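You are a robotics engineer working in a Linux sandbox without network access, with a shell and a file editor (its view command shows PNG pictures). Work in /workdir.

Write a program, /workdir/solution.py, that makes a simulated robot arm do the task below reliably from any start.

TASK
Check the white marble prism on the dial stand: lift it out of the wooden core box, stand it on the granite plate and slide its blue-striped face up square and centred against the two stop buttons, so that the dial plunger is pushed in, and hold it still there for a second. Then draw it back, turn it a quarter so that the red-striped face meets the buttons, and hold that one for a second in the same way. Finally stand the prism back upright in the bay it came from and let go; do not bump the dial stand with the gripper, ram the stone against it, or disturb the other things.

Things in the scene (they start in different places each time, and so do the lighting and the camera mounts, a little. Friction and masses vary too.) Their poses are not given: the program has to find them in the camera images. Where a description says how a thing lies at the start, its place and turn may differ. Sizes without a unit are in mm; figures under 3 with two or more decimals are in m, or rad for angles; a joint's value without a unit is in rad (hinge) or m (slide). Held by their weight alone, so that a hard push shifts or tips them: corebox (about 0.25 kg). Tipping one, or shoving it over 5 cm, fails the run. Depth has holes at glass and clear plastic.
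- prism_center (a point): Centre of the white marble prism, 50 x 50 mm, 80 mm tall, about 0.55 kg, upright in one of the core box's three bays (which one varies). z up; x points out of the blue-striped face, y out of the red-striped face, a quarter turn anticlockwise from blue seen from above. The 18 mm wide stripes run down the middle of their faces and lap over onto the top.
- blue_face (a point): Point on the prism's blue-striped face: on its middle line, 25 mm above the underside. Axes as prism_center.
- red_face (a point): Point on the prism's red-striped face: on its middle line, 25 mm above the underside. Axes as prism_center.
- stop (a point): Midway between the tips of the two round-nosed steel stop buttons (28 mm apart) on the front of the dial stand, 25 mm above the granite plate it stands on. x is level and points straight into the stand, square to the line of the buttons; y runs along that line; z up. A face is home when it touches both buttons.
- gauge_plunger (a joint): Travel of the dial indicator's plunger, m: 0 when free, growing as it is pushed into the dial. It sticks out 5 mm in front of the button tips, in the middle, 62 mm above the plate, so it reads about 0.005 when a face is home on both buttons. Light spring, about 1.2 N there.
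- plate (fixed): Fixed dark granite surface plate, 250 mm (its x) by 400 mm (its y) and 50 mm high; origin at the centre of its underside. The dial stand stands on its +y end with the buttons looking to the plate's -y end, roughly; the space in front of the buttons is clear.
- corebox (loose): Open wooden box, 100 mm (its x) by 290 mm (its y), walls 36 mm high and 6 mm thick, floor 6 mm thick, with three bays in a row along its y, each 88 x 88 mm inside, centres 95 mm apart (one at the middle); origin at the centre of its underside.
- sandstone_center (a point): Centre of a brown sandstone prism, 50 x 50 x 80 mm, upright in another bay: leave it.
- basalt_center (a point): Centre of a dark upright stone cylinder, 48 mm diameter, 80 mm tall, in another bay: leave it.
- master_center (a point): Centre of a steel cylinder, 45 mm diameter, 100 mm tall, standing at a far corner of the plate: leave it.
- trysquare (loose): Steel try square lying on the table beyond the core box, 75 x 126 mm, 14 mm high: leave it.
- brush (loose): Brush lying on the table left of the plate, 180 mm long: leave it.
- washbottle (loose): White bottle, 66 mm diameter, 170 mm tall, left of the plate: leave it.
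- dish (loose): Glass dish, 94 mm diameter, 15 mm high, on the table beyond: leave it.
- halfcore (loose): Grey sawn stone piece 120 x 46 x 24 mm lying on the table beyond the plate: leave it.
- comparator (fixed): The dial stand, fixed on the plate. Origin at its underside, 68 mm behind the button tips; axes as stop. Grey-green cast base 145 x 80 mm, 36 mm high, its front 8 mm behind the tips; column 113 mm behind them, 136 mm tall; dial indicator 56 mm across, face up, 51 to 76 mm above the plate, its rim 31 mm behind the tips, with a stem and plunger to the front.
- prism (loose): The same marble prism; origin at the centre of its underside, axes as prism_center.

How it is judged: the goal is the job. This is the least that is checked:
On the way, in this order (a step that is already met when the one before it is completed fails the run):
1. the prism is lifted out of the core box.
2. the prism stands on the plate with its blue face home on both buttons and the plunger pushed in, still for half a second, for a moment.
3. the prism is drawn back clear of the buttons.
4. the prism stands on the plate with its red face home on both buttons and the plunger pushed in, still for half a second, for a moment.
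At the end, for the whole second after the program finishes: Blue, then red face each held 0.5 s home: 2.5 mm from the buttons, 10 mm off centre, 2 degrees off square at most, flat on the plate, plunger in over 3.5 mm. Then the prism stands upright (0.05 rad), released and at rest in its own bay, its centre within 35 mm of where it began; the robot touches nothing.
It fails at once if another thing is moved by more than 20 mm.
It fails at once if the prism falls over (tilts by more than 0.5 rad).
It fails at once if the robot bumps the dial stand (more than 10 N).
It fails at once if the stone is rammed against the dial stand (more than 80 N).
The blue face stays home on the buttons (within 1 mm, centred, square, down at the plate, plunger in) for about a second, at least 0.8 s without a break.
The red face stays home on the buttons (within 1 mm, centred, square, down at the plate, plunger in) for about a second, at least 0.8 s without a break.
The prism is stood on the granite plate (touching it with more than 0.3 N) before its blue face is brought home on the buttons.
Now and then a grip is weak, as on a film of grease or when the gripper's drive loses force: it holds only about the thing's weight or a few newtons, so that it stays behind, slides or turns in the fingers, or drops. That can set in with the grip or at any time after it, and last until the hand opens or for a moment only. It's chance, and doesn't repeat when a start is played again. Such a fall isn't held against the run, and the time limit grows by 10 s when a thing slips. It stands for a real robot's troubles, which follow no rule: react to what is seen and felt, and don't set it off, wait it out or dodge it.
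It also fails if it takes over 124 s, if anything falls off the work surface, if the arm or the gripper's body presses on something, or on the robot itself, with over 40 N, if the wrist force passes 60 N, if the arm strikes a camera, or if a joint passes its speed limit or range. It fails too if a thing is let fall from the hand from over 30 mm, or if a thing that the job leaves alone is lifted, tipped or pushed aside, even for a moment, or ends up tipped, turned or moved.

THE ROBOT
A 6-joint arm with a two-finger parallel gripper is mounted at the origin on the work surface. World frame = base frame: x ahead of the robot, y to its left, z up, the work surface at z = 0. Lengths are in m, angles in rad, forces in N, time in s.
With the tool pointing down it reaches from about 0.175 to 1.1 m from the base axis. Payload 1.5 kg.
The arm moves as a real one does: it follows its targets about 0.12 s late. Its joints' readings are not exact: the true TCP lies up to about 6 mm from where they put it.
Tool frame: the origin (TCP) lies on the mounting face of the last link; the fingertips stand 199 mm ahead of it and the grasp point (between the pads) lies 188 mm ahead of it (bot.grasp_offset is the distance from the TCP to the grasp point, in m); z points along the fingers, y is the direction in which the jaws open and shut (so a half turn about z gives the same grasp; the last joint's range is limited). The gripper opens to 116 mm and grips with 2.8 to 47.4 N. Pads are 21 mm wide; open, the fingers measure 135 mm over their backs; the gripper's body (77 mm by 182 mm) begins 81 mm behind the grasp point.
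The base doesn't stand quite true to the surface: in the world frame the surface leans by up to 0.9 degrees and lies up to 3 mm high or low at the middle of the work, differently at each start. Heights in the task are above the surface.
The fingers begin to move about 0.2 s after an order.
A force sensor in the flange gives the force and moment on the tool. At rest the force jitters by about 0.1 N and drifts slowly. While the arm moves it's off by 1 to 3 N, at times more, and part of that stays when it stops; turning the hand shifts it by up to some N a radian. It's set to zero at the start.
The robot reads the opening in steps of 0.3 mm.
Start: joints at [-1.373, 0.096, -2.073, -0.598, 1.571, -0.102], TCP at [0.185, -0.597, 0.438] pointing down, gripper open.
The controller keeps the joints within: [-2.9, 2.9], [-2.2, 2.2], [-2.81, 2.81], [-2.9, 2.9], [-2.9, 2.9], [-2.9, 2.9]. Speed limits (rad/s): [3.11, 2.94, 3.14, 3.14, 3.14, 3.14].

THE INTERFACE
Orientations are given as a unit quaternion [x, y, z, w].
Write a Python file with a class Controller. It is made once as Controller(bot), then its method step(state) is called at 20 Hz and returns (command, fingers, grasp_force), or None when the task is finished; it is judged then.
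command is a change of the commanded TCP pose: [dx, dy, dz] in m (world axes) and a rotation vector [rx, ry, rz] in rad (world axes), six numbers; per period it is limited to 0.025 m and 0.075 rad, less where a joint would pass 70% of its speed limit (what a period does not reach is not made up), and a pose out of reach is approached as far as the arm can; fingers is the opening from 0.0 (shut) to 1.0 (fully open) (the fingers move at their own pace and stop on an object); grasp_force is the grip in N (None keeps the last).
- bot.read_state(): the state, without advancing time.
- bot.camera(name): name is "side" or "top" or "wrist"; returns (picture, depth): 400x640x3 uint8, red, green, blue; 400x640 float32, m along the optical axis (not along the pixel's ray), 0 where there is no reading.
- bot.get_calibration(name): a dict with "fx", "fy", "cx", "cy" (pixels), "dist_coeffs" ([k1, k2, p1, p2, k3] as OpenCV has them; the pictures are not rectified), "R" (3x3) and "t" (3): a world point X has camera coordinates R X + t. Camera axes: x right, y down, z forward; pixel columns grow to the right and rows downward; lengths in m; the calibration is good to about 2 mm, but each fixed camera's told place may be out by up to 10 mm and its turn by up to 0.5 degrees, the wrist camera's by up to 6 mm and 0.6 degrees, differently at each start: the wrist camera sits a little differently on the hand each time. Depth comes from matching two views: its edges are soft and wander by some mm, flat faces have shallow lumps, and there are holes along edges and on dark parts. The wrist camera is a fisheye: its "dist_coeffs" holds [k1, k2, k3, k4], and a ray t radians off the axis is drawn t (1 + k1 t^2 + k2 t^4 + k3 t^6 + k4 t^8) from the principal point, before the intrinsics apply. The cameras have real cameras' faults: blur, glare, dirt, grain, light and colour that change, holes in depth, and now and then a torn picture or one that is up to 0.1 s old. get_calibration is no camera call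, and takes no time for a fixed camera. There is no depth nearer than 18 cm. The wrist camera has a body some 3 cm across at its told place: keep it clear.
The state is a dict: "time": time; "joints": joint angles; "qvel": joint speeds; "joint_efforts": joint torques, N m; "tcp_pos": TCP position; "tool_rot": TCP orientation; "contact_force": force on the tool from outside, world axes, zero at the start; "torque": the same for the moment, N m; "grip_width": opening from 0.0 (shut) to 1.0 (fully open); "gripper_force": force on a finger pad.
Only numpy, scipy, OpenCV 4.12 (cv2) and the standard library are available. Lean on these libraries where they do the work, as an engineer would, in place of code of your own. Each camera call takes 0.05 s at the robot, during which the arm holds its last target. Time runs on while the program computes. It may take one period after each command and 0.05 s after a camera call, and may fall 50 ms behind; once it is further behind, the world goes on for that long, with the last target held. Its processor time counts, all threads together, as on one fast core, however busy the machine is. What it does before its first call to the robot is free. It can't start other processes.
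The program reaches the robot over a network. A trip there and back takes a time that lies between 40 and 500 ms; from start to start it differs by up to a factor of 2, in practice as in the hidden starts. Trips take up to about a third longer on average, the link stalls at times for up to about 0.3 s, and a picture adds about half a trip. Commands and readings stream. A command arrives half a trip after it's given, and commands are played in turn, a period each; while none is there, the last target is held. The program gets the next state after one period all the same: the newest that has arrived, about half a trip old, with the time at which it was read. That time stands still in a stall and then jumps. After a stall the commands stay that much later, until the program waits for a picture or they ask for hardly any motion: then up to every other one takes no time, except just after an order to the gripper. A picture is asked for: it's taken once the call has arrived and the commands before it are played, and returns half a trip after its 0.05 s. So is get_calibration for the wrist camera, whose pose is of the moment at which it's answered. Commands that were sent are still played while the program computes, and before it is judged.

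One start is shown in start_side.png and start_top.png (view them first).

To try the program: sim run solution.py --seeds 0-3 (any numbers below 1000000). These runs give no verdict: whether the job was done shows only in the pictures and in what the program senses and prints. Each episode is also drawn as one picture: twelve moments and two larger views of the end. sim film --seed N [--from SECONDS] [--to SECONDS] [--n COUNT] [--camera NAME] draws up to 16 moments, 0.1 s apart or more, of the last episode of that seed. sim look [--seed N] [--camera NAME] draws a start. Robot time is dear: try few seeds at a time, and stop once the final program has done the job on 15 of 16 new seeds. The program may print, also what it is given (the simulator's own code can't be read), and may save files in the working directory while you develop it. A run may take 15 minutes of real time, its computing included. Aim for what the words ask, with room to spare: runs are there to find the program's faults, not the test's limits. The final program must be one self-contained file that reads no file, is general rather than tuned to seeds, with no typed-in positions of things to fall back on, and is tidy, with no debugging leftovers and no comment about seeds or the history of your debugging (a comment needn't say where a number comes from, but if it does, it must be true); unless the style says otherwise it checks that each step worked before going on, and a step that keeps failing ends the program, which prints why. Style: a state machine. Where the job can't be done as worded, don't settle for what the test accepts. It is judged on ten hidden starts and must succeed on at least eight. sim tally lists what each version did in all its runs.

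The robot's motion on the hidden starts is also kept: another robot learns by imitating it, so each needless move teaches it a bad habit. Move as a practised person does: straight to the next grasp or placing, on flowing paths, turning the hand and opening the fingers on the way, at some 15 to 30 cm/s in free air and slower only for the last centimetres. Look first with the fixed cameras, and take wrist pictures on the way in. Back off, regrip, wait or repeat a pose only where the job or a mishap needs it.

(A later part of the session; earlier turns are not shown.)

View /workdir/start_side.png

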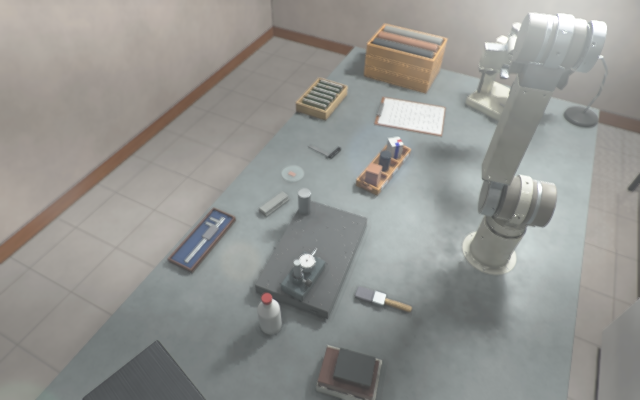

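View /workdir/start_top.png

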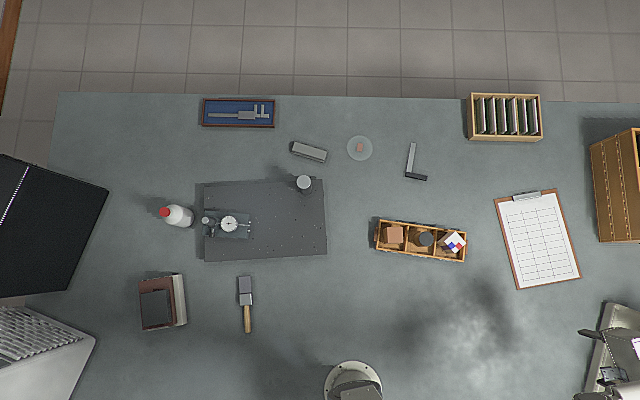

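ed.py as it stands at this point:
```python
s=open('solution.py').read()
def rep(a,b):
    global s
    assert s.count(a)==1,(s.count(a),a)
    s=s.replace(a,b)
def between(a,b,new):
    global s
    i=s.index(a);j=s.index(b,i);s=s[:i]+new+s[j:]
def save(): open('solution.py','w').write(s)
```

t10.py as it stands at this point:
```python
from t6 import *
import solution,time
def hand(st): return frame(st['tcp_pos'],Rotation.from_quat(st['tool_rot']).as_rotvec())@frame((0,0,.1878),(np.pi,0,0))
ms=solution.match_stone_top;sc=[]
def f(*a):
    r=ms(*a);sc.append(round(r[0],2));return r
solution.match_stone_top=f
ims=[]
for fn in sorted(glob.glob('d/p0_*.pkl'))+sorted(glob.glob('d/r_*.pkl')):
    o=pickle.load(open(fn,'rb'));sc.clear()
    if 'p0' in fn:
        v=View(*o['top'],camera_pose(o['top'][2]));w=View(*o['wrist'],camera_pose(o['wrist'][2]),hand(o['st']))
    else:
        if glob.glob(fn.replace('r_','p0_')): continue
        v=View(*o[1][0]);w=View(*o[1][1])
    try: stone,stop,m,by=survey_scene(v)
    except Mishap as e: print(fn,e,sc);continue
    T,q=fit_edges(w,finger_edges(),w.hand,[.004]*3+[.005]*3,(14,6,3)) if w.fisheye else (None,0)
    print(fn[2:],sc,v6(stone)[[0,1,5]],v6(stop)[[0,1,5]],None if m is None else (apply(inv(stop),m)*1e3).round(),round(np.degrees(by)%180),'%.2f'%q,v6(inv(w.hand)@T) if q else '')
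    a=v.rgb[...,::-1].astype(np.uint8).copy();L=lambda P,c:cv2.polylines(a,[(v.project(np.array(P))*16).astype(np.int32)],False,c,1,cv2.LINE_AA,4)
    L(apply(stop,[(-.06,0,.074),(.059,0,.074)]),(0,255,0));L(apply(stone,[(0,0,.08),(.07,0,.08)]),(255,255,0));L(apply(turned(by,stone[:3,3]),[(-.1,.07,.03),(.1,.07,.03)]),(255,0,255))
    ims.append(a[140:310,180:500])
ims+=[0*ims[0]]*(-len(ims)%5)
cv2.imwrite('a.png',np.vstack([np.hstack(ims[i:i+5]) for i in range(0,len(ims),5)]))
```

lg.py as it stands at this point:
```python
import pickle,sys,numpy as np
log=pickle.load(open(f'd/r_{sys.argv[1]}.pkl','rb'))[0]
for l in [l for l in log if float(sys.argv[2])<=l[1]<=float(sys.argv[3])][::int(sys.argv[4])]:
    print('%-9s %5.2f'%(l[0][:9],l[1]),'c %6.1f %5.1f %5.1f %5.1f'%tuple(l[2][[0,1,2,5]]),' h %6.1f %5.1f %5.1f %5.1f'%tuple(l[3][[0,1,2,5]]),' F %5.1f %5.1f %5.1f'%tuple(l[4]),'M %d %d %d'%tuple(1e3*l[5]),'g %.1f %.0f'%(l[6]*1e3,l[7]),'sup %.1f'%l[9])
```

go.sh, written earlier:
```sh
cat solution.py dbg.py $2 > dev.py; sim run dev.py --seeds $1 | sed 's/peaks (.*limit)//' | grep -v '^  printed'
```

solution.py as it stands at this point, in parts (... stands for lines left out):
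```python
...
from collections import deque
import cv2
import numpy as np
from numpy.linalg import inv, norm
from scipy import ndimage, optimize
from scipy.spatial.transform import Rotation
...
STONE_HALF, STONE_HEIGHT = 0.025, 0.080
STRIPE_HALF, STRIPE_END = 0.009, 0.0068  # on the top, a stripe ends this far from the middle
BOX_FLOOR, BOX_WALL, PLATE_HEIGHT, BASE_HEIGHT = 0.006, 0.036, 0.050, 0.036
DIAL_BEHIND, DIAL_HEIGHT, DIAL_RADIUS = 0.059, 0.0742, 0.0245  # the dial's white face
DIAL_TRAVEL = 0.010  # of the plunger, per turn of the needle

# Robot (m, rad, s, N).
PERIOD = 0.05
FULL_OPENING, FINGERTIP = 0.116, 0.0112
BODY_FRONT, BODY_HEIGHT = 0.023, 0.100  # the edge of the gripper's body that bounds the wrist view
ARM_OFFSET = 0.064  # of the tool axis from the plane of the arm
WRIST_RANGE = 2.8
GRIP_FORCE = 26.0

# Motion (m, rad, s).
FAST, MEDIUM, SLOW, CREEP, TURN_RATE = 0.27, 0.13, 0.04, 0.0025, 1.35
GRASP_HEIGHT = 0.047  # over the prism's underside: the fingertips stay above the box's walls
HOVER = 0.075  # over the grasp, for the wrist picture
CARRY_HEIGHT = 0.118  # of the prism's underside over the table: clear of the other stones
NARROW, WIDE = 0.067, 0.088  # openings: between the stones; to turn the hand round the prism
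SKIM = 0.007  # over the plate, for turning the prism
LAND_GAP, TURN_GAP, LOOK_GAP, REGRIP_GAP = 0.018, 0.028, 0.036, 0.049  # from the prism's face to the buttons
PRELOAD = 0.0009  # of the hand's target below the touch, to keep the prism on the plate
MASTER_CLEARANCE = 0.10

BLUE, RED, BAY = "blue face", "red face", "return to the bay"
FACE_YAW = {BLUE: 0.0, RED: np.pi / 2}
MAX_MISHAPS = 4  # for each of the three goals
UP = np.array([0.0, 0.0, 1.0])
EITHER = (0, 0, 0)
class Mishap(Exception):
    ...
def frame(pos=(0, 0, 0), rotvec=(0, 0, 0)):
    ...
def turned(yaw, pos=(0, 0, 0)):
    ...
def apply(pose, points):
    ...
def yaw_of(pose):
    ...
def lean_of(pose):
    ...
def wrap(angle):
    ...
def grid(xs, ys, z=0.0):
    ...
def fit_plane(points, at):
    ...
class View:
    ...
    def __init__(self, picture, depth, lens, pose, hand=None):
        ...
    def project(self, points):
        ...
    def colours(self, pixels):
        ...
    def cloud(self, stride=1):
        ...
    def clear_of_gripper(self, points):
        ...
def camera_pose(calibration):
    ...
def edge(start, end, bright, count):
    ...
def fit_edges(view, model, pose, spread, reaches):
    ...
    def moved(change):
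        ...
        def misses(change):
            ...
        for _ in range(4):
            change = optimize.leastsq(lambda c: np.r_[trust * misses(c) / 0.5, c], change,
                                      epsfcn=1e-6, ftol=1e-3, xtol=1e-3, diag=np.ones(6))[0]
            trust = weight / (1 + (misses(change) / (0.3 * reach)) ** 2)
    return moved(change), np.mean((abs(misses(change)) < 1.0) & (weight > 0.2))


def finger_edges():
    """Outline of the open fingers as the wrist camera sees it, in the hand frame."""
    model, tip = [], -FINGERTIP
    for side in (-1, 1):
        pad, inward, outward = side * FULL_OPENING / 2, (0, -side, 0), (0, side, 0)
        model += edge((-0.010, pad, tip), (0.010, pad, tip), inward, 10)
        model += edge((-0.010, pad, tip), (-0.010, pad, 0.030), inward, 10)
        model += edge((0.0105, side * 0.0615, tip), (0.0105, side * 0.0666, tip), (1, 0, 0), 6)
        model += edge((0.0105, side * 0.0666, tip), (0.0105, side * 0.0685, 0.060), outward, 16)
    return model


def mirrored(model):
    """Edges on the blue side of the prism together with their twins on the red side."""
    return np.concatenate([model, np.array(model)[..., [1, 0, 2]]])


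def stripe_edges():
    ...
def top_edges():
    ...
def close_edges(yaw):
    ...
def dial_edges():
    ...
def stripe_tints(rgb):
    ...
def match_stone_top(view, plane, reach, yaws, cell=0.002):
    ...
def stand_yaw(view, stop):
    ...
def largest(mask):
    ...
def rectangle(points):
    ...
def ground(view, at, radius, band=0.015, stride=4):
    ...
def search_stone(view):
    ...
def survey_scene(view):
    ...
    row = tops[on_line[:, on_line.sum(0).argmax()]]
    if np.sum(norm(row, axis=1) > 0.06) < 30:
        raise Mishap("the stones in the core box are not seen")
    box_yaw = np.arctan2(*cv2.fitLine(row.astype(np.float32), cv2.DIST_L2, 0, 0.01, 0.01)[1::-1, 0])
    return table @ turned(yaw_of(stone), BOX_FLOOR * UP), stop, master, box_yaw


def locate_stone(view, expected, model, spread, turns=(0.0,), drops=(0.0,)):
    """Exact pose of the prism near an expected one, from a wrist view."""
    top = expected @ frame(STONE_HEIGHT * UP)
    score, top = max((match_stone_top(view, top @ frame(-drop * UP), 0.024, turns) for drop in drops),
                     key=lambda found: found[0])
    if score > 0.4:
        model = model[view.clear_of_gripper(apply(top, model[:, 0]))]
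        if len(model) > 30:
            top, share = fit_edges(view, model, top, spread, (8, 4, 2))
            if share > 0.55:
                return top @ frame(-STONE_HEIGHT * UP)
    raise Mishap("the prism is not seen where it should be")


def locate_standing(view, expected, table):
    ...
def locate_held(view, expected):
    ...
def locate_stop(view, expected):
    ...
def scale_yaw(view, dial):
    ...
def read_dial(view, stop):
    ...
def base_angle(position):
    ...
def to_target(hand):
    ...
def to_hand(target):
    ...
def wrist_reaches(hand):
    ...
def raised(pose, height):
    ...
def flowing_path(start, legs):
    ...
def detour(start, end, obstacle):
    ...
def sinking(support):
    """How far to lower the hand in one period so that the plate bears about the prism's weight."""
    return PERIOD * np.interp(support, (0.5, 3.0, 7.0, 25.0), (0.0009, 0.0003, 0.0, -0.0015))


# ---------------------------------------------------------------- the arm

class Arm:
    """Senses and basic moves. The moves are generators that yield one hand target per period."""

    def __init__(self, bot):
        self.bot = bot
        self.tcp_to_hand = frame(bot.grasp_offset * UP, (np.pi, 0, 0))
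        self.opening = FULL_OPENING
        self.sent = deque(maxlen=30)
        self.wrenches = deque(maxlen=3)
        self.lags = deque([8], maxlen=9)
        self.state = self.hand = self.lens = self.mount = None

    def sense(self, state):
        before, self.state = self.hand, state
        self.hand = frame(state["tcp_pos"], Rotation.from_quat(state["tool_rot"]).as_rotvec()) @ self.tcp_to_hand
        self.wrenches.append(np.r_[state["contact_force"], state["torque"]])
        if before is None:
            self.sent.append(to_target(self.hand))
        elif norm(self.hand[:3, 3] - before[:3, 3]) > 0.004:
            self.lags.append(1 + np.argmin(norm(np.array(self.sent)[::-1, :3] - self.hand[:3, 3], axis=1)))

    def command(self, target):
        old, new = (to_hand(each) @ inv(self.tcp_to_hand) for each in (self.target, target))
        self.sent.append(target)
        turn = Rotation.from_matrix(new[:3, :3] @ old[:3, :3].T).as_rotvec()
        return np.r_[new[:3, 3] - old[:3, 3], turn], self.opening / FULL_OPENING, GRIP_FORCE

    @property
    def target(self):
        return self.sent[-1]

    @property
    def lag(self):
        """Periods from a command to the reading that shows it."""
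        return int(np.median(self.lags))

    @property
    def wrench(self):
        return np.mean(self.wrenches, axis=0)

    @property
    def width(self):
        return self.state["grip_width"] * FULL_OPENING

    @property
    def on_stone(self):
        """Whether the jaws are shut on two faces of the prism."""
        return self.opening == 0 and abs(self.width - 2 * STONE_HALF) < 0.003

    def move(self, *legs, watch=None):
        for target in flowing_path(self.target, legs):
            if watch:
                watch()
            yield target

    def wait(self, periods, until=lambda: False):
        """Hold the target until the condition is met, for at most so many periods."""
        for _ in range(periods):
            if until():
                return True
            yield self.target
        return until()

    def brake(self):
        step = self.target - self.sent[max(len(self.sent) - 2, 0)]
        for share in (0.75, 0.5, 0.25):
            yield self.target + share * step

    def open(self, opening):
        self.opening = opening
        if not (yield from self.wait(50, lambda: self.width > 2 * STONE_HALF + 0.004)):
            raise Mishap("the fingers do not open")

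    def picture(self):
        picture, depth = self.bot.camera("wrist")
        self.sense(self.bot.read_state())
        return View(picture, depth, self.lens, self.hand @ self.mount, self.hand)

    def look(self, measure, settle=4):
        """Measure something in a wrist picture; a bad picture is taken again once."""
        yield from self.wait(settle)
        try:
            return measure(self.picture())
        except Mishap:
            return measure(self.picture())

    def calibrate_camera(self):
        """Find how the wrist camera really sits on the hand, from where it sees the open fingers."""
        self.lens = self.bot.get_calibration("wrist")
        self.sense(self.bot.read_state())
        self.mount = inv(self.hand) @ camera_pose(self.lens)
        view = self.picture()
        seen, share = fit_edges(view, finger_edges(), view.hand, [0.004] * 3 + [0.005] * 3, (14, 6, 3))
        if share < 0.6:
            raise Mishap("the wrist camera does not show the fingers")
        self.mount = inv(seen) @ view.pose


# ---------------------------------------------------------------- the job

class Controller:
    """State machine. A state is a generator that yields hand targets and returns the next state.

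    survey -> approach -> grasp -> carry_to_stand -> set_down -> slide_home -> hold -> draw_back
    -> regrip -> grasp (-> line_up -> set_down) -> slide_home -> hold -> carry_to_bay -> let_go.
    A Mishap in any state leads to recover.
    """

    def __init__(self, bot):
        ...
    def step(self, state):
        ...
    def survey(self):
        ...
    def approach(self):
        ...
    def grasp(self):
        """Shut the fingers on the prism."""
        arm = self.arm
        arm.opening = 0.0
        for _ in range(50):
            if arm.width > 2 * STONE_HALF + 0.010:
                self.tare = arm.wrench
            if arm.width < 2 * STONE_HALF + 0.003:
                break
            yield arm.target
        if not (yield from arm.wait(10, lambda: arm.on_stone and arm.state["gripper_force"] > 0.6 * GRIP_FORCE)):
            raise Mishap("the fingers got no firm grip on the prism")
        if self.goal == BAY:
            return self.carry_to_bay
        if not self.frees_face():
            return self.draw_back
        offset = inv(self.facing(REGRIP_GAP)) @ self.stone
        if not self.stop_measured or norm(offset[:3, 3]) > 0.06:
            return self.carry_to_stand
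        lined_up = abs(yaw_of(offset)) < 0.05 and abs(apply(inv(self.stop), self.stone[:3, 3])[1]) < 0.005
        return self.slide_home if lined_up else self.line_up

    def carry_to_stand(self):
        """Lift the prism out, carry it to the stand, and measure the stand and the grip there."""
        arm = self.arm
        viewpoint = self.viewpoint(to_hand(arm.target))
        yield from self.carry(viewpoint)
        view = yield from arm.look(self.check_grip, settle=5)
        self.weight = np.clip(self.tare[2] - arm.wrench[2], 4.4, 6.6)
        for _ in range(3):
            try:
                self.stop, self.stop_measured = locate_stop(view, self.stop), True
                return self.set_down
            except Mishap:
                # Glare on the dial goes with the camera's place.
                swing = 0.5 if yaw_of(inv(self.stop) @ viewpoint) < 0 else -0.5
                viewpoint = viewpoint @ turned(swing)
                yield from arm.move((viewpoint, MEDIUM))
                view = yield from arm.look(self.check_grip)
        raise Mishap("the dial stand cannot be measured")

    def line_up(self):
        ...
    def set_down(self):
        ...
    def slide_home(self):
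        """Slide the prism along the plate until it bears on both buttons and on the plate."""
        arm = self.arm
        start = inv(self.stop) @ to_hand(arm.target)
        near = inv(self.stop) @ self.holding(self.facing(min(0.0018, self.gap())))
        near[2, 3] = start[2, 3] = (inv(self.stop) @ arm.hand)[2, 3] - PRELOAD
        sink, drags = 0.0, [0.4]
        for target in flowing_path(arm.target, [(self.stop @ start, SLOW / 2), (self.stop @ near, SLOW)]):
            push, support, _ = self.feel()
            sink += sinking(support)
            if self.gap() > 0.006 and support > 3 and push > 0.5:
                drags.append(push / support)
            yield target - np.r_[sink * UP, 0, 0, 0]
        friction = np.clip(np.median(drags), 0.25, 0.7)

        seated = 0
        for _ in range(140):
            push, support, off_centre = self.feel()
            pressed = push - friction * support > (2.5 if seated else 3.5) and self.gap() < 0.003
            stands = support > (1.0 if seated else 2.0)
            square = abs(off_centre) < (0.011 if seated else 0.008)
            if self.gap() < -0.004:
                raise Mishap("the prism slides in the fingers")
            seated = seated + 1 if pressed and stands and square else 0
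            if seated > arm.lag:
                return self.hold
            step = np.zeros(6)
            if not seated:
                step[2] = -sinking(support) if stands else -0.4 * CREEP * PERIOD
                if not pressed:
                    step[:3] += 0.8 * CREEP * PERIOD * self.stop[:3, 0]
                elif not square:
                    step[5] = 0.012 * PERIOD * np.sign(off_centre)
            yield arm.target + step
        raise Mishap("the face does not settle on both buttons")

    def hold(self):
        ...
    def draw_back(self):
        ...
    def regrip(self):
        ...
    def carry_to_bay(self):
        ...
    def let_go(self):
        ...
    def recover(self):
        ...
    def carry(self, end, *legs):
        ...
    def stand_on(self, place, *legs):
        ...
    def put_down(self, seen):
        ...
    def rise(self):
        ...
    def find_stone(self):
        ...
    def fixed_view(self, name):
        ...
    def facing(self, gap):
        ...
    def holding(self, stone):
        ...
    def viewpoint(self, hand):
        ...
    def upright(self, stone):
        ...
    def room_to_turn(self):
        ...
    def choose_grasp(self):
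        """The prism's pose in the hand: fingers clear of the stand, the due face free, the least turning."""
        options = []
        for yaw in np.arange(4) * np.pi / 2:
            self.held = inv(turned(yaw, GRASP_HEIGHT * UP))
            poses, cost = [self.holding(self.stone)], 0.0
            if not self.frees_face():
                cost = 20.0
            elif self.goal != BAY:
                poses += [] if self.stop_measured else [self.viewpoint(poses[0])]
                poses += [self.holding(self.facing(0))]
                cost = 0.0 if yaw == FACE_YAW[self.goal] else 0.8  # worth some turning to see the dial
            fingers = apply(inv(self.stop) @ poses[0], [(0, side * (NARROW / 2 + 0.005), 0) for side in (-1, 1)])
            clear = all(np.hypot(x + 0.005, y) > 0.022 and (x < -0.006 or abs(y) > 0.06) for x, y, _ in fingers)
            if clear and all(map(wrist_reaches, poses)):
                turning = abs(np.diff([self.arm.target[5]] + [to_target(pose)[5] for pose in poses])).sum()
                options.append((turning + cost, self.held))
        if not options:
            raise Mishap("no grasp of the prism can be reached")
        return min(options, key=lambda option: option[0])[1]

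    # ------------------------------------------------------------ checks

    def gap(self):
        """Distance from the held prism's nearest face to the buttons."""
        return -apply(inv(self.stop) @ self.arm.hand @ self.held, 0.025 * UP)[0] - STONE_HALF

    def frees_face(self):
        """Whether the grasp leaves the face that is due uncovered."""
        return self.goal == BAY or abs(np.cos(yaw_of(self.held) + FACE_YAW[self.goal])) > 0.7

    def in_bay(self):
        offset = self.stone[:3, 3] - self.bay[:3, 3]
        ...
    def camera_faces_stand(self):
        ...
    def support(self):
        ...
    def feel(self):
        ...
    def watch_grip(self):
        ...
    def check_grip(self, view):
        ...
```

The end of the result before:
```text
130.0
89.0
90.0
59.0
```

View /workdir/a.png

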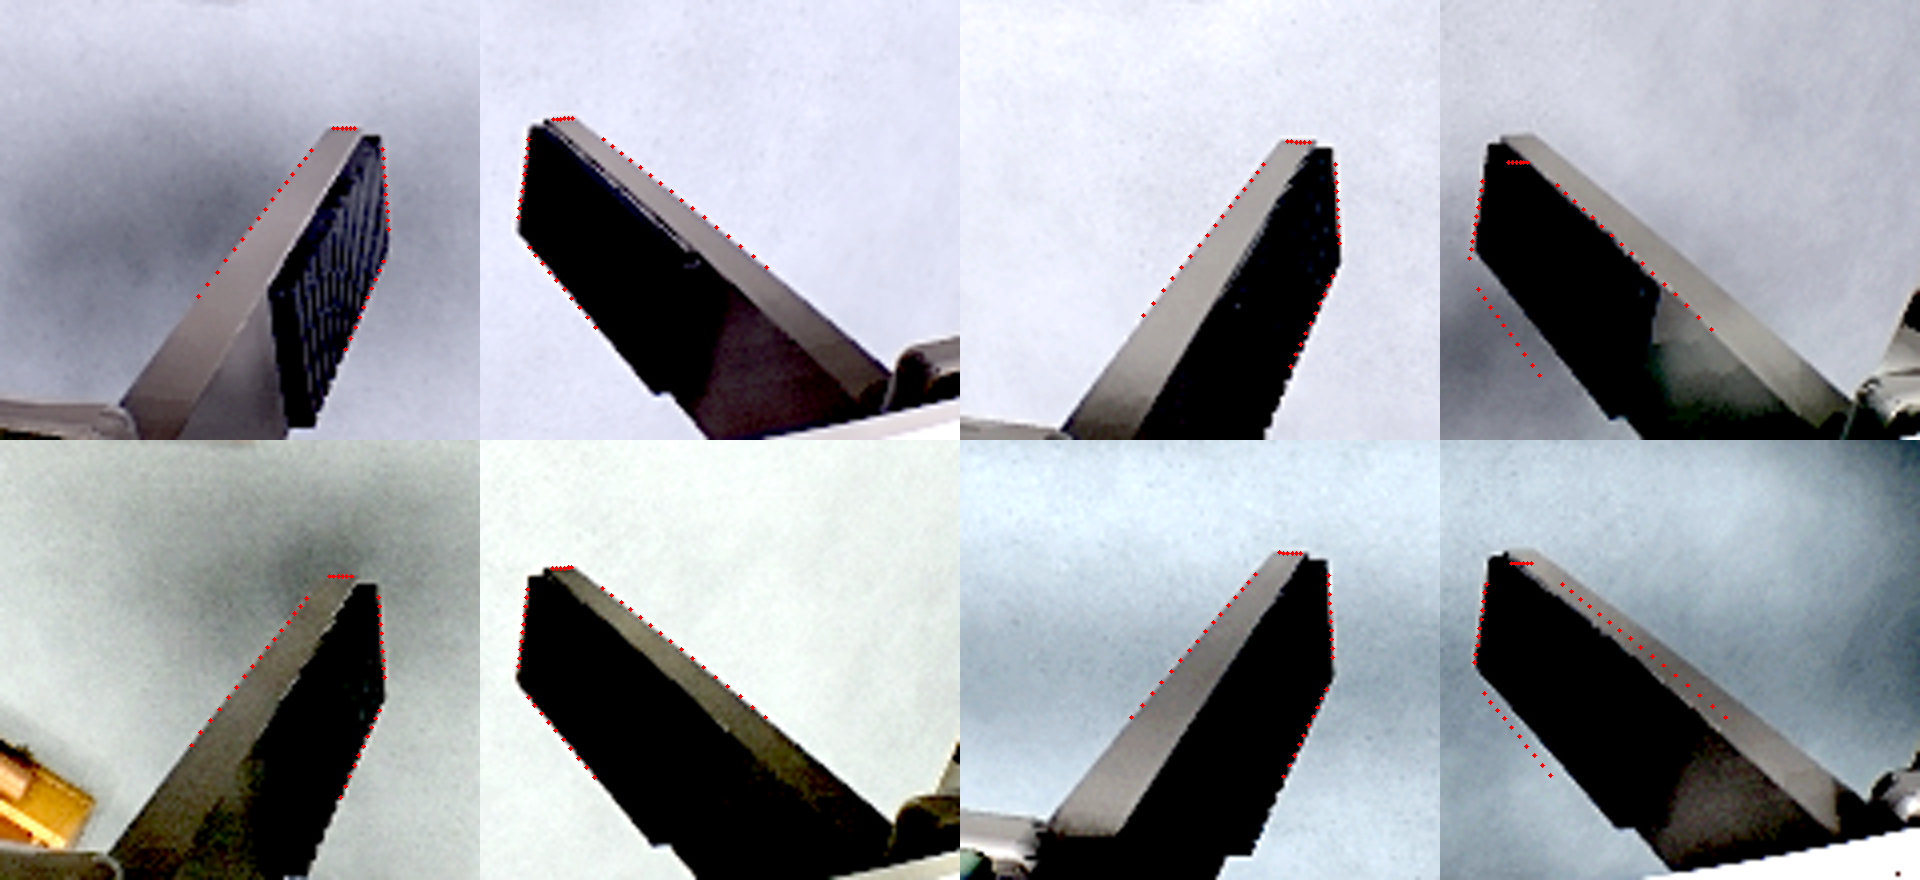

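```bash
cd /workdir; python3 - <<'E'
from ed import *
between("def finger_edges","def mirrored",'''def finger_edges():
    """Outlines of the black pads and of the open fingers' backs as the wrist camera sees them, in the hand frame."""
    pads, backs, tip = [], [], -FINGERTIP
    for side in (-1, 1):
        pad, inward = side * FULL_OPENING / 2, (0, -side, 0)
        pads += edge((-0.010, pad, tip), (0.010, pad, tip), inward, 10)
        pads += edge((-0.010, pad, tip), (-0.010, pad, 0.030), inward, 10)
        backs += edge((0.0105, side * 0.0615, tip), (0.0105, side * 0.0666, tip), EITHER, 6)
        backs += edge((0.0105, side * 0.0666, tip), (0.0105, side * 0.0685, 0.060), EITHER, 16)
    return pads, backs


''')
rep("def locate_stone(",'''def locate_fingers(view):
    """The hand's pose as a wrist view shows it."""
    pads, backs = finger_edges()
    hand, share = fit_edges(view, pads, view.hand, [0.005] * 3 + [0] * 3, (14, 6, 3))
    if share < 0.6:
        raise Mishap("the wrist camera does not show the fingers")
    return fit_edges(view, pads + backs, hand, [0.002] * 3 + [0.005] * 3, (2, 2))[0]


def locate_stone(''')
between("        seen, share = fit_edges(view, finger_edges()","\n\n# ---------------------------------------------------------------- the job","        self.mount = inv(locate_fingers(view)) @ view.pose\n")
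rep('''        if not self.frees_face():
            return self.draw_back
        offset =''','''        offset =''')
rep('''            return self.carry_to_stand
''','''            return self.carry_to_stand
        if not self.frees_face():
            return self.draw_back
''')
rep("                return self.set_down\n","                return self.set_down if self.frees_face() else self.draw_back\n")
between("            fingers = apply(inv(self.stop)","                turning =","            if self.has_room(poses[0]) and all(map(wrist_reaches, poses)):\n")
rep("    def frees_face(self):",'''    def has_room(self, hand):
        """Whether at this pose the open fingers clear the stand, and the gripper's body the master cylinder."""
        if self.master is not None:
            master = apply(inv(hand), self.master)
            if master[2] > 0.06 and norm(np.maximum(abs(master[:2]) - BODY_HALF, 0)) < 0.035:
                return False
        fingers = apply(inv(self.stop) @ hand, [(0, side * (NARROW / 2 + 0.005), 0) for side in (-1, 1)])
        return all(np.hypot(x + 0.005, y) > 0.022 and (x < -0.006 or abs(y) > 0.06) for x, y, _ in fingers)

    def frees_face(self):''')
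rep("ARM_OFFSET =","BODY_HALF = (0.0385, 0.091)\nARM_OFFSET =")
rep("fingers clear of the stand, the due","room for the hand, the due")
rep("start[2, 3] = (inv(self.stop) @ arm.hand)[2, 3] - PRELOAD","start[2, 3] = (inv(self.stop) @ arm.hand)[2, 3] - PRELOAD")
rep("PRELOAD = 0.0009","PRELOAD = 0.0008")
save()
E
sed -i 's/T,q=fit_edges(w,finger_edges().*/T,q=(locate_fingers(w),fit_edges(w,sum(finger_edges(),[]),locate_fingers(w),[0]*6,(2,))[1]) if w.fisheye else (None,0)/' t10.py; python3 t10.py | sed 's/ .*\] [0-9]* \([01]\.\)/ \1/'
cat > inj.py <<'E'

# fault injection for development: (state, occurrence, delay, duration or None = until the hand opens)
_PLAN={}
def _hook(s,r,st):
    if not hasattr(s,'cnt'): s.cnt={};s.tk=0;s.weak=0
    n=s.running.__name__
    if n!=s.name: s.cnt[n]=s.cnt.get(n,0)+1;s.tk=0
    s.tk+=1
    for name,occ,delay,dur,mode in _PLAN.get(s.id,[]):
        if n==name and s.cnt[n]==occ and s.tk==delay: s.weak=dur or 10**6;s.mode=mode;print('   INJECT',name,mode,round(st['time'],1))
    if r[1]>0: s.weak=0
    if s.weak:
        s.weak-=1
        return (r[0],r[1],2.8) if s.mode=='weak' else (r[0],.0512/.116,r[2])
    return r
Controller.hook=_hook
E
cp inj.py inj1.py; cat >> inj1.py <<'E'
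_PLAN={1244120:[('carry_to_stand',1,1,None,'loose'),('slide_home',1,3,None,'weak'),('draw_back',1,1,None,'loose')],
909026:[('carry_to_stand',1,38,None,'loose'),('carry_to_bay',1,1,None,'weak')],
812222:[('carry_to_stand',1,1,None,'weak'),('carry_to_bay',1,1,None,'loose')]}
E
sh go.sh 10,11,14 inj1.py
```

```text
p0_1031639.pkl 0.98 [-1.7 -2.   1.8  0.2 -0.3  0.3]
p0_1040315.pkl 1.00 [-3.4 -2.6  2.9  0.4 -0.1  0.2]
p0_1075006.pkl 1.00 [ 0.8 -4.3  2.3  0.  -0.2  0.3]
p0_1078469.pkl 1.00 [-0.  -1.1  3.7  0.2 -0.   0.1]
p0_1114840.pkl 1.00 [ 4.  -2.5 -1.4 -0.  -0.1 -0.2]
p0_1116450.pkl 1.00 [ 2.3 -0.3 -4.  -0.1 -0.1  0.1]
p0_1138472.pkl 1.00 [ 1.1 -1.  -3.2  0.1 -0.1  0.4]
p0_1157325.pkl 0.93 [-2.7 -1.5  3.  -0.  -0.   0.2]
p0_1210517.pkl 1.00 [ 2.7 -0.5 -5.1  0.1 -0.5 -0.1]
p0_1216383.pkl 1.00 [-2.8 -3.7  1.  -0.1 -0.  -0.2]
p0_1259873.pkl 1.00 [-3.5 -1.   3.8  0.1 -0.3  0. ]
p0_1280135.pkl 1.00 [ 0.2 -1.4  3.1  0.2 -0.2 -0.1]
p0_1283298.pkl 1.00 [ 1.2 -6.1  2.2  0.1 -0.2  0.5]
p0_1302542.pkl 1.00 [-2.7  3.1  2.   0.2  0.   0.1]
p0_1309427.pkl 1.00 [ 2.2 -1.3 -4.1 -0.2 -0.2 -0. ]
p0_1322985.pkl 1.00 [ 4.9  2.2  0.3 -0.  -0.4 -0.4]
p0_1345226.pkl 1.00 [ 5.  -1.7  1.8 -0.4 -0.2 -0.2]
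p0_1381264.pkl 1.00 [-6.4 -2.4  3.9 -0.2  0.1 -0.3]
p0_1497419.pkl 1.00 [ 0.3  1.1 -0.7 -0.2  0.1 -0.3]
p0_663308.pkl 1.00 [ 1.4 -6.6  2.  -0.3 -0.3 -0.4]
p0_863530.pkl 1.00 [ 0.1 -2.3 -1.2  0.3 -0.3  0.3]
p0_899641.pkl 1.00 [-4.7 -2.   0.4 -0.3 -0.2 -0.2]
p0_923078.pkl 1.00 [-4.  -0.5  1.6 -0.2 -0.2 -0.3]
p0_936818.pkl 1.00 [-1.9 -1.  -2.1  0.1 -0.3  0.1]
p0_960313.pkl 1.00 [-3.1  0.4  2.7 -0.2 -0.2 -0. ]
p0_961236.pkl 1.00 [-4.3 -0.3 -2.3 -0.1 -0.1 -0.3]
r_1020689.pkl 0.98 [ 1.4 -0.4  4.7  0.2 -0.1 -0.1]
r_1038170.pkl 0.99 [-0.5  0.5  3.   0.   0.1  0.3]
r_1216760.pkl 1.00 [-0.3 -4.2  4.  -0.2 -0.4 -0.2]
r_1244120.pkl 0.00 
r_1248733.pkl 1.00 [-0.1 -3.5  2.8 -0.1 -0.4 -0. ]
r_731775.pkl 1.00 [-1.9  0.9  2.7 -0.2 -0.1 -0.4]
r_812222.pkl 1.00 [-3.6  3.  -1.7  0.2 -0.2  0.2]
r_863005.pkl 1.00 [-0.6 -2.8  5.7  0.1 -0.1  0.1]
r_909026.pkl 0.00 
seed 10: ran (43.97 s, 0.44 s of it while the program computed)
  : {'wrist_N': 15.85, 'joint_speed': 0.43}
       INJECT carry_to_stand weak 5.8
          held [-1.8 -0.  28.4  0.  -1.5 -0. ]
          home: hand [-22.3  -0.1  51.7   0.1  -0.1  -0. ] gap -0.8 F [-5.64  2.09  1.07] sup 6.6 off -1.4 maxsup 10.9 air 0.21 lag 9 w 5.5
    The blue face was held home; the dial read 5.1 mm.
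          home: hand [-26.    1.2  49.6  -0.    0.1  -0.2] gap 1.0 F [-12.64   0.32   6.01] sup 11.4 off 2.5 maxsup 20.3 air 0.00 lag 9 w 5.5
    The red face was held home; the dial read 5.2 mm.
       INJECT carry_to_bay loose 24.8
    27.4 s, return to the bay: the prism is not seen where it should be; recovering.
          held [ -0.5   0.   32.9  -0.1   0.  -90. ]
    Done: the prism is back, 3.2 mm from where it began.
          812222 blue yaw 79.8 survey 0.0 | approach 1.2 | grasp 5.2 | carry_to_stand 5.8 | set_down 8.6 | slide_home 11.0 | hold 13.6 | draw_back 14.3 | regrip 16.5 | grasp 18.7 | slide_home 19.5 | hold 24.2 | carry_to_bay 24.8 | recover 27.4 | approach 30.6 | grasp 35.3 | carry_to_bay 36.0 | let_go 40.6 | end 42.0
seed 11: ran (47.71 s, 0.57 s of it while the program computed)
  : {'wrist_N': 13.44, 'joint_speed': 0.44}
       INJECT carry_to_stand loose 5.5
    7.9 s, blue face: the prism is not seen where it should be; recovering.
          held [   0.1    0.1   32.9    0.     0.1 -180. ]
       INJECT slide_home weak 19.7
          held [   2.    -0.1   33.2   -0.     0.3 -180. ]
          home: hand [-23.7  -0.1  47.9   0.    0.1 180. ] gap -1.1 F [-5.72  0.52  0.36] sup 6.3 off -5.9 maxsup 14.5 air 0.10 lag 7 w 5.9
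    The blue face was held home.
       INJECT draw_back loose 23.3
    24.1 s, red face: the prism has slid down in the fingers; recovering.
          held [ 0.7 -0.  34.1  0.1  0.  90. ]
          home: hand [-24.6  -0.7  47.1  -0.1   0.1 179.9] gap -0.4 F [-9.5   1.82  7.92] sup 13.8 off 3.0 maxsup 13.8 air 0.12 lag 7 w 5.9
    The red face was held home.
          held [ 0.5 -0.2 33.8 -0.4 -0.  90. ]
    Done: the prism is back, 1.3 mm from where it began.
          1244120 blue yaw 162.2 survey 0.0 | approach 1.1 | grasp 4.9 | carry_to_stand 5.5 | recover 7.9 | approach 10.1 | grasp 13.7 | carry_to_stand 14.3 | set_down 16.6 | slide_home 19.6 | hold 22.6 | draw_back 23.3 | recover 24.1 | approach 26.3 | grasp 28.9 | draw_back 29.5 | regrip 31.0 | grasp 33.1 | line_up 33.9 | slide_home 36.7 | hold 39.6 | carry_to_bay 40.4 | let_go 44.5 | end 45.9
seed 14: ran (16.19 s, 0.78 s of it while the program computed)
  : {'wrist_N': 7.07, 'joint_speed': 0.17}
       INJECT carry_to_stand loose 7.4
    8.2 s, blue face: the prism is not seen where it should be; recovering.
    10.4 s, blue face: no grasp of the prism can be reached; recovering.
    11.9 s, blue face: no grasp of the prism can be reached; recovering.
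    12.9 s, blue face: no grasp of the prism can be reached; recovering.
    Giving up, the blue face keeps failing: no grasp of the prism can be reached.
          909026 blue yaw 122.6 survey 0.0 | approach 1.0 | grasp 5.0 | carry_to_stand 5.6 | recover 8.2 | end 13.9
seed 10 drawn, picture: /workdir/pics/film_61_10.png
seed 11 drawn, picture: /workdir/pics/film_61_11.png
seed 14 drawn, picture: /workdir/pics/film_61_14.png
3 run
```

View /workdir/pics/film_61_14.png

```bash
cd /workdir; python3 lg.py 909026 7.2 8.4 2; echo; python3 lg.py 812222 5.8 8.2 3; echo;  python3 lg.py 812222 19.2 24.5 4
```

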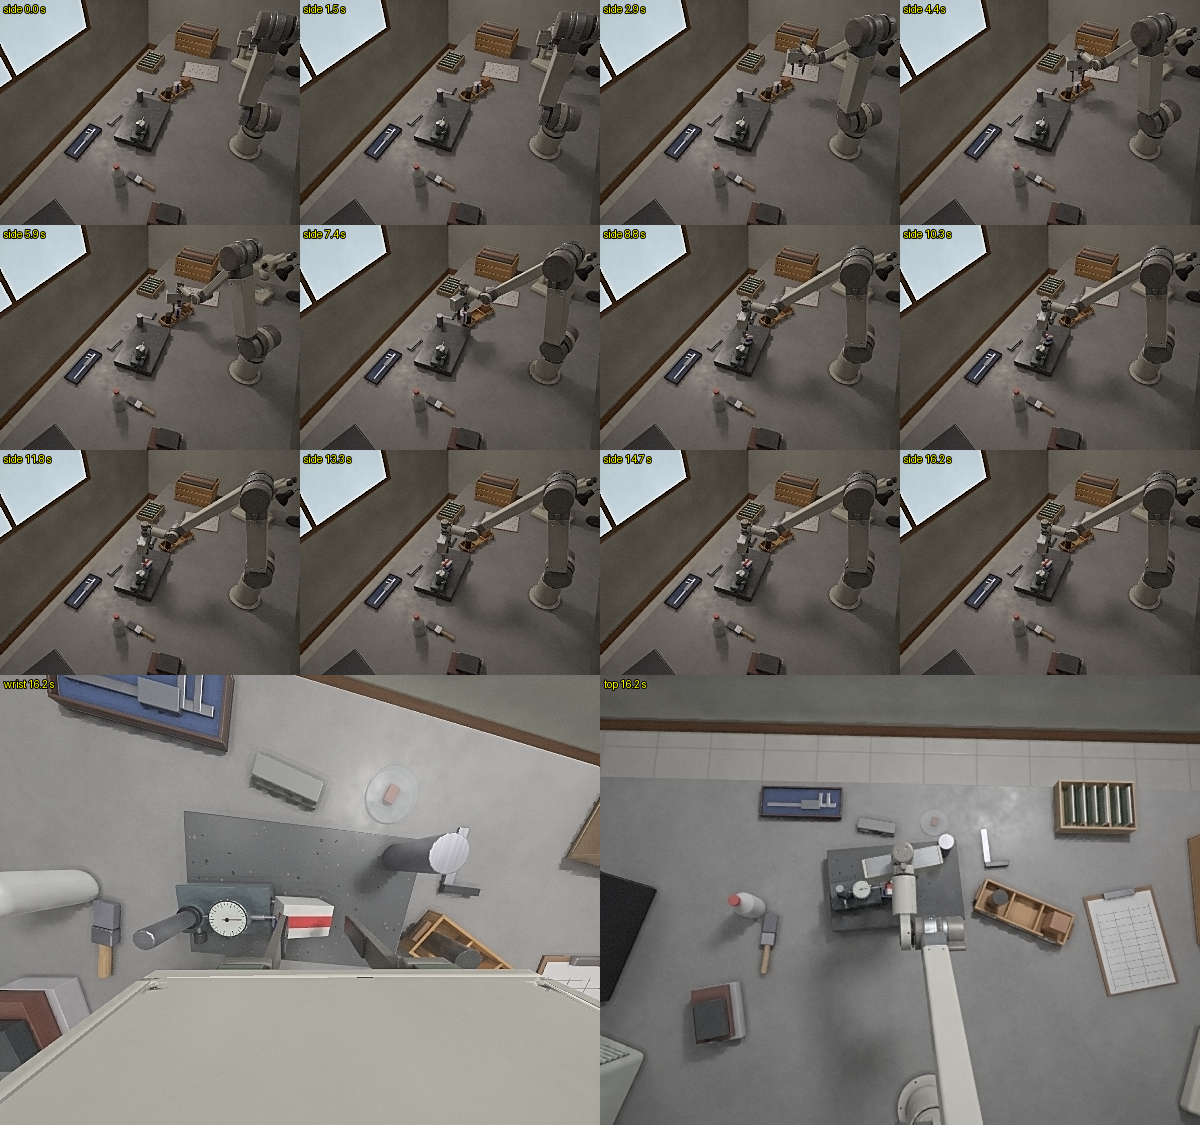

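```text
carry_to_  7.22 c -174.6  52.1 102.8 -114.5  h -267.2  95.7 107.1 -132.9  F  -0.7  -0.3  -5.8 M -12 5 -6 g 50.0 26 sup -0.4
carry_to_  7.33 c -150.1  40.9 101.6 -109.5  h -242.9  84.1 107.4 -128.0  F  -0.3  -0.1  -5.5 M -11 -5 -6 g 50.0 26 sup -0.1
carry_to_  7.42 c -125.6  29.6 100.3 -104.6  h -218.3  73.0 107.7 -123.1  F  -0.4  -0.4  -5.3 M -19 3 -7 g 50.0 26 sup 0.1
carry_to_  7.53 c -101.2  18.5  99.1 -99.7  h -192.8  64.0 104.9 -118.2  F  -0.4  -0.2  -5.2 M -32 2 -8 g 50.0 26 sup 0.2
carry_to_  7.62 c  -79.8   8.6  98.0 -95.4  h -167.5  55.2 101.4 -113.3  F   0.3  -0.1  -5.9 M 6 -18 -14 g 50.0 26 sup -0.5
carry_to_  7.72 c  -66.3   2.4  97.3 -92.7  h -143.2  44.0 100.0 -108.4  F   0.5  -0.3  -6.1 M 13 -19 -13 g 50.0 26 sup -0.7
carry_to_  7.83 c  -61.5   0.2  97.0 -91.8  h -119.2  32.3  99.1 -103.5  F   0.3  -0.9  -5.8 M -17 -14 -13 g 50.0 26 sup -0.4
carry_to_  7.92 c  -61.0  -0.0  97.0 -91.7  h  -96.3  20.0  99.4 -98.8  F   0.5  -0.9  -1.7 M -14 -27 -16 g 50.9 0 sup 3.7
carry_to_  8.03 c  -61.0  -0.0  97.0 -91.7  h  -77.5  10.3  99.4 -95.1  F   0.9  -1.5   0.2 M -27 -50 -17 g 51.2 0 sup 5.6
carry_to_  8.12 c  -61.0  -0.0  97.0 -91.7  h  -66.2   4.3  98.8 -92.8  F   3.2  -1.4   1.1 M -8 -431 -14 g 51.2 0 sup 6.5
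recover    8.22 c  -61.0  -0.0  97.0 -91.7  h  -61.1  -0.1  97.7 -91.7  F   1.2  -0.5  -0.0 M 39 -253 -10 g 51.2 0 sup 5.3

grasp      5.80 c -460.6 121.6   3.0 -11.7  h -460.5 121.2   4.3 -11.6  F  -0.1   0.1  -0.0 M -8 -5 -4 g 53.9 0 sup 5.4
carry_to_  5.95 c -460.6 121.7   5.1 -11.7  h -460.5 121.2   4.2 -11.6  F  -0.1  -0.8  -1.1 M -205 30 13 g 50.0 26 sup 4.3
carry_to_  6.10 c -460.4 121.8  17.1 -11.7  h -460.5 121.2   4.2 -11.6  F  -0.3  -0.9  -1.2 M -242 45 11 g 50.0 26 sup 4.2
carry_to_  6.25 c -460.1 122.1  42.2 -11.7  h -460.5 121.2   4.2 -11.6  F  -0.4  -1.0  -1.0 M -273 72 -15 g 50.0 3 sup 4.4
carry_to_  6.39 c -459.1 122.3  78.1 -11.6  h -459.8 122.5   4.6 -11.6  F  -0.1  -0.5  -4.3 M -111 15 2 g 50.0 3 sup 1.1
carry_to_  6.55 c -447.6 119.2 106.3 -11.3  h -458.4 124.4  18.6 -11.6  F  -0.1   0.3  -7.0 M 19 -36 -6 g 50.0 3 sup -1.6
carry_to_  6.70 c -416.4 109.7 112.9 -10.4  h -456.4 127.3  44.5 -11.6  F  -0.5  -0.3  -6.6 M -27 -6 -7 g 50.0 3 sup -1.2
carry_to_  6.84 c -377.9  97.8 111.3  -9.3  h -454.0 128.4  76.9 -11.6  F  -0.2   0.3  -6.2 M 69 8 9 g 50.0 3 sup -0.8
carry_to_  7.00 c -339.2  85.8 109.6  -8.1  h -440.4 121.3 105.5 -11.3  F  -1.6   0.6  -4.2 M 43 153 -10 g 50.0 3 sup 1.1
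carry_to_  7.15 c -300.6  73.9 107.8  -7.0  h -408.7 110.0 111.1 -10.3  F  -0.8   0.1  -5.6 M 58 45 -16 g 50.0 3 sup -0.2
carry_to_  7.30 c -261.9  62.0 106.1  -5.9  h -370.2  98.0 110.8  -9.1  F  -1.1  -0.1  -6.1 M 0 -19 -13 g 50.0 3 sup -0.8
carry_to_  7.45 c -223.2  50.1 104.3  -4.8  h -330.3  89.7 107.0  -7.9  F   0.2   0.1  -5.3 M -3 -20 -16 g 50.0 3 sup 0.1
carry_to_  7.60 c -184.6  38.1 102.6  -3.6  h -291.8  79.4 103.9  -6.7  F  -0.1   0.3  -5.4 M 21 -26 -28 g 50.0 3 sup -0.0
carry_to_  7.75 c -145.9  26.2 100.8  -2.5  h -253.9  67.1 102.6  -5.6  F  -0.7  -0.5  -5.3 M -5 -16 -19 g 50.0 3 sup 0.1
carry_to_  7.90 c -107.3  14.3  99.1  -1.4  h -215.8  55.2 100.9  -4.5  F  -0.2  -0.2  -5.8 M 8 -15 -21 g 50.0 3 sup -0.4
carry_to_  8.05 c  -74.9   4.3  97.6  -0.4  h -177.7  43.3  99.1  -3.3  F  -0.8   0.2  -5.7 M -3 -17 -26 g 50.0 3 sup -0.3
carry_to_  8.20 c  -61.9   0.3  97.0  -0.0  h -139.7  31.3  97.5  -2.2  F   0.9   0.1  -5.4 M 9 -14 -25 g 50.0 3 sup -0.0

grasp     19.21 c  -74.1   0.3  48.7  -0.2  h  -74.4  -0.1  51.3  -0.3  F   0.0   0.0   0.0 M 0 0 0 g 85.7 0 sup 5.5
grasp     19.41 c  -74.1   0.3  48.7  -0.2  h  -74.4   0.2  49.7  -0.2  F   0.0   0.0   0.0 M 0 0 0 g 62.1 0 sup 5.5
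slide_hom 19.61 c  -72.7   0.2  48.7  -0.2  h  -74.3   0.1  49.6  -0.2  F  -0.5   0.8   1.6 M 300 36 -3 g 50.0 26 sup 7.2
slide_hom 19.81 c  -65.4   0.2  48.8  -0.2  h  -74.3   0.1  49.6  -0.2  F  -0.6   0.8   1.8 M 280 57 -3 g 50.0 26 sup 7.3
slide_hom 20.01 c  -57.4   0.2  48.8  -0.1  h  -74.2   0.0  49.6  -0.2  F  -1.0   1.6   4.1 M 516 115 0 g 50.0 26 sup 9.6
slide_hom 20.21 c  -49.4   0.1  49.0  -0.1  h  -69.7   0.2  49.6  -0.4  F  -4.5  -0.3  13.9 M 299 914 46 g 50.0 26 sup 19.4
slide_hom 20.41 c  -41.4   0.1  49.2  -0.1  h  -61.8   0.2  49.6  -0.3  F  -4.3   0.2  13.5 M 431 901 49 g 50.0 26 sup 19.0
slide_hom 20.61 c  -33.4   0.0  49.4  -0.0  h  -53.8   0.0  49.7  -0.3  F  -4.3   0.1  12.0 M 382 830 47 g 50.0 26 sup 17.5
slide_hom 20.81 c  -27.3   0.0  49.5  -0.0  h  -45.8  -0.0  49.7  -0.2  F  -4.0  -0.1   9.4 M 346 753 35 g 50.0 26 sup 14.9
slide_hom 21.01 c  -26.6   0.0  49.7  -0.0  h  -37.9   0.1  49.7  -0.2  F  -3.7  -0.1   9.1 M 317 714 37 g 50.0 26 sup 14.5
slide_hom 21.21 c  -26.2   0.0  49.8  -0.0  h  -31.5   0.2  49.7  -0.1  F  -3.4  -0.1   8.7 M 297 656 36 g 50.0 26 sup 14.1
slide_hom 21.41 c  -25.8   0.0  49.9  -0.0  h  -30.5   0.2  49.6  -0.2  F  -4.4  -0.6   7.5 M 130 824 21 g 50.0 26 sup 13.0
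slide_hom 21.61 c  -25.4   0.0  50.0  -0.0  h  -30.2   0.3  49.7  -0.2  F  -4.0  -1.0   6.6 M 22 742 20 g 50.0 26 sup 12.1
slide_hom 21.81 c  -25.0   0.0  50.1  -0.0  h  -29.9   0.4  49.6  -0.2  F  -4.0  -1.1   6.3 M 3 735 10 g 50.0 26 sup 11.7
slide_hom 22.01 c  -24.6   0.0  50.1  -0.0  h  -29.5   0.5  49.6  -0.2  F  -4.2  -1.1   6.1 M 29 738 18 g 50.0 26 sup 11.6
slide_hom 22.21 c  -24.2   0.0  50.2  -0.0  h  -29.1   0.6  49.6  -0.2  F  -4.3  -0.9   6.0 M 45 742 11 g 50.0 26 sup 11.5
slide_hom 22.41 c  -23.8   0.0  50.3  -0.0  h  -28.8   0.7  49.6  -0.2  F  -4.1  -0.9   5.8 M 49 752 9 g 50.0 26 sup 11.3
slide_hom 22.61 c  -23.4   0.0  50.3  -0.0  h  -28.4   0.8  49.6  -0.2  F  -4.2  -0.9   5.6 M 54 761 10 g 50.0 26 sup 11.1
slide_hom 22.81 c  -23.0   0.0  50.4  -0.0  h  -28.0   0.9  49.6  -0.2  F  -4.1  -0.8   5.4 M 57 758 11 g 50.0 26 sup 10.8
slide_hom 23.01 c  -22.6   0.0  50.5  -0.0  h  -27.7   0.9  49.6  -0.2  F  -4.1  -0.6   5.2 M 65 760 6 g 50.0 26 sup 10.7
slide_hom 23.21 c  -22.2   0.0  50.5  -0.0  h  -27.2   1.0  49.6  -0.2  F  -4.1  -0.6   5.0 M 65 769 17 g 50.0 26 sup 10.5
slide_hom 23.41 c  -21.8   0.0  50.6  -0.0  h  -26.9   1.1  49.6  -0.2  F  -4.2  -0.6   4.9 M 63 754 9 g 50.0 26 sup 10.3
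slide_hom 23.61 c  -21.4   0.0  50.6  -0.0  h  -26.4   1.2  49.6  -0.2  F  -4.3  -0.9   4.5 M 4 779 4 g 50.0 26 sup 10.0
slide_hom 23.81 c  -21.3   0.0  50.7  -0.0  h  -26.0   1.2  49.6  -0.2  F -11.5   0.3   4.9 M 264 2295 33 g 50.0 26 sup 10.4
slide_hom 24.01 c  -21.3   0.0  50.7  -0.0  h  -26.0   1.2  49.6  -0.2  F -12.3   0.4   5.8 M 280 2482 43 g 50.0 26 sup 11.3
```

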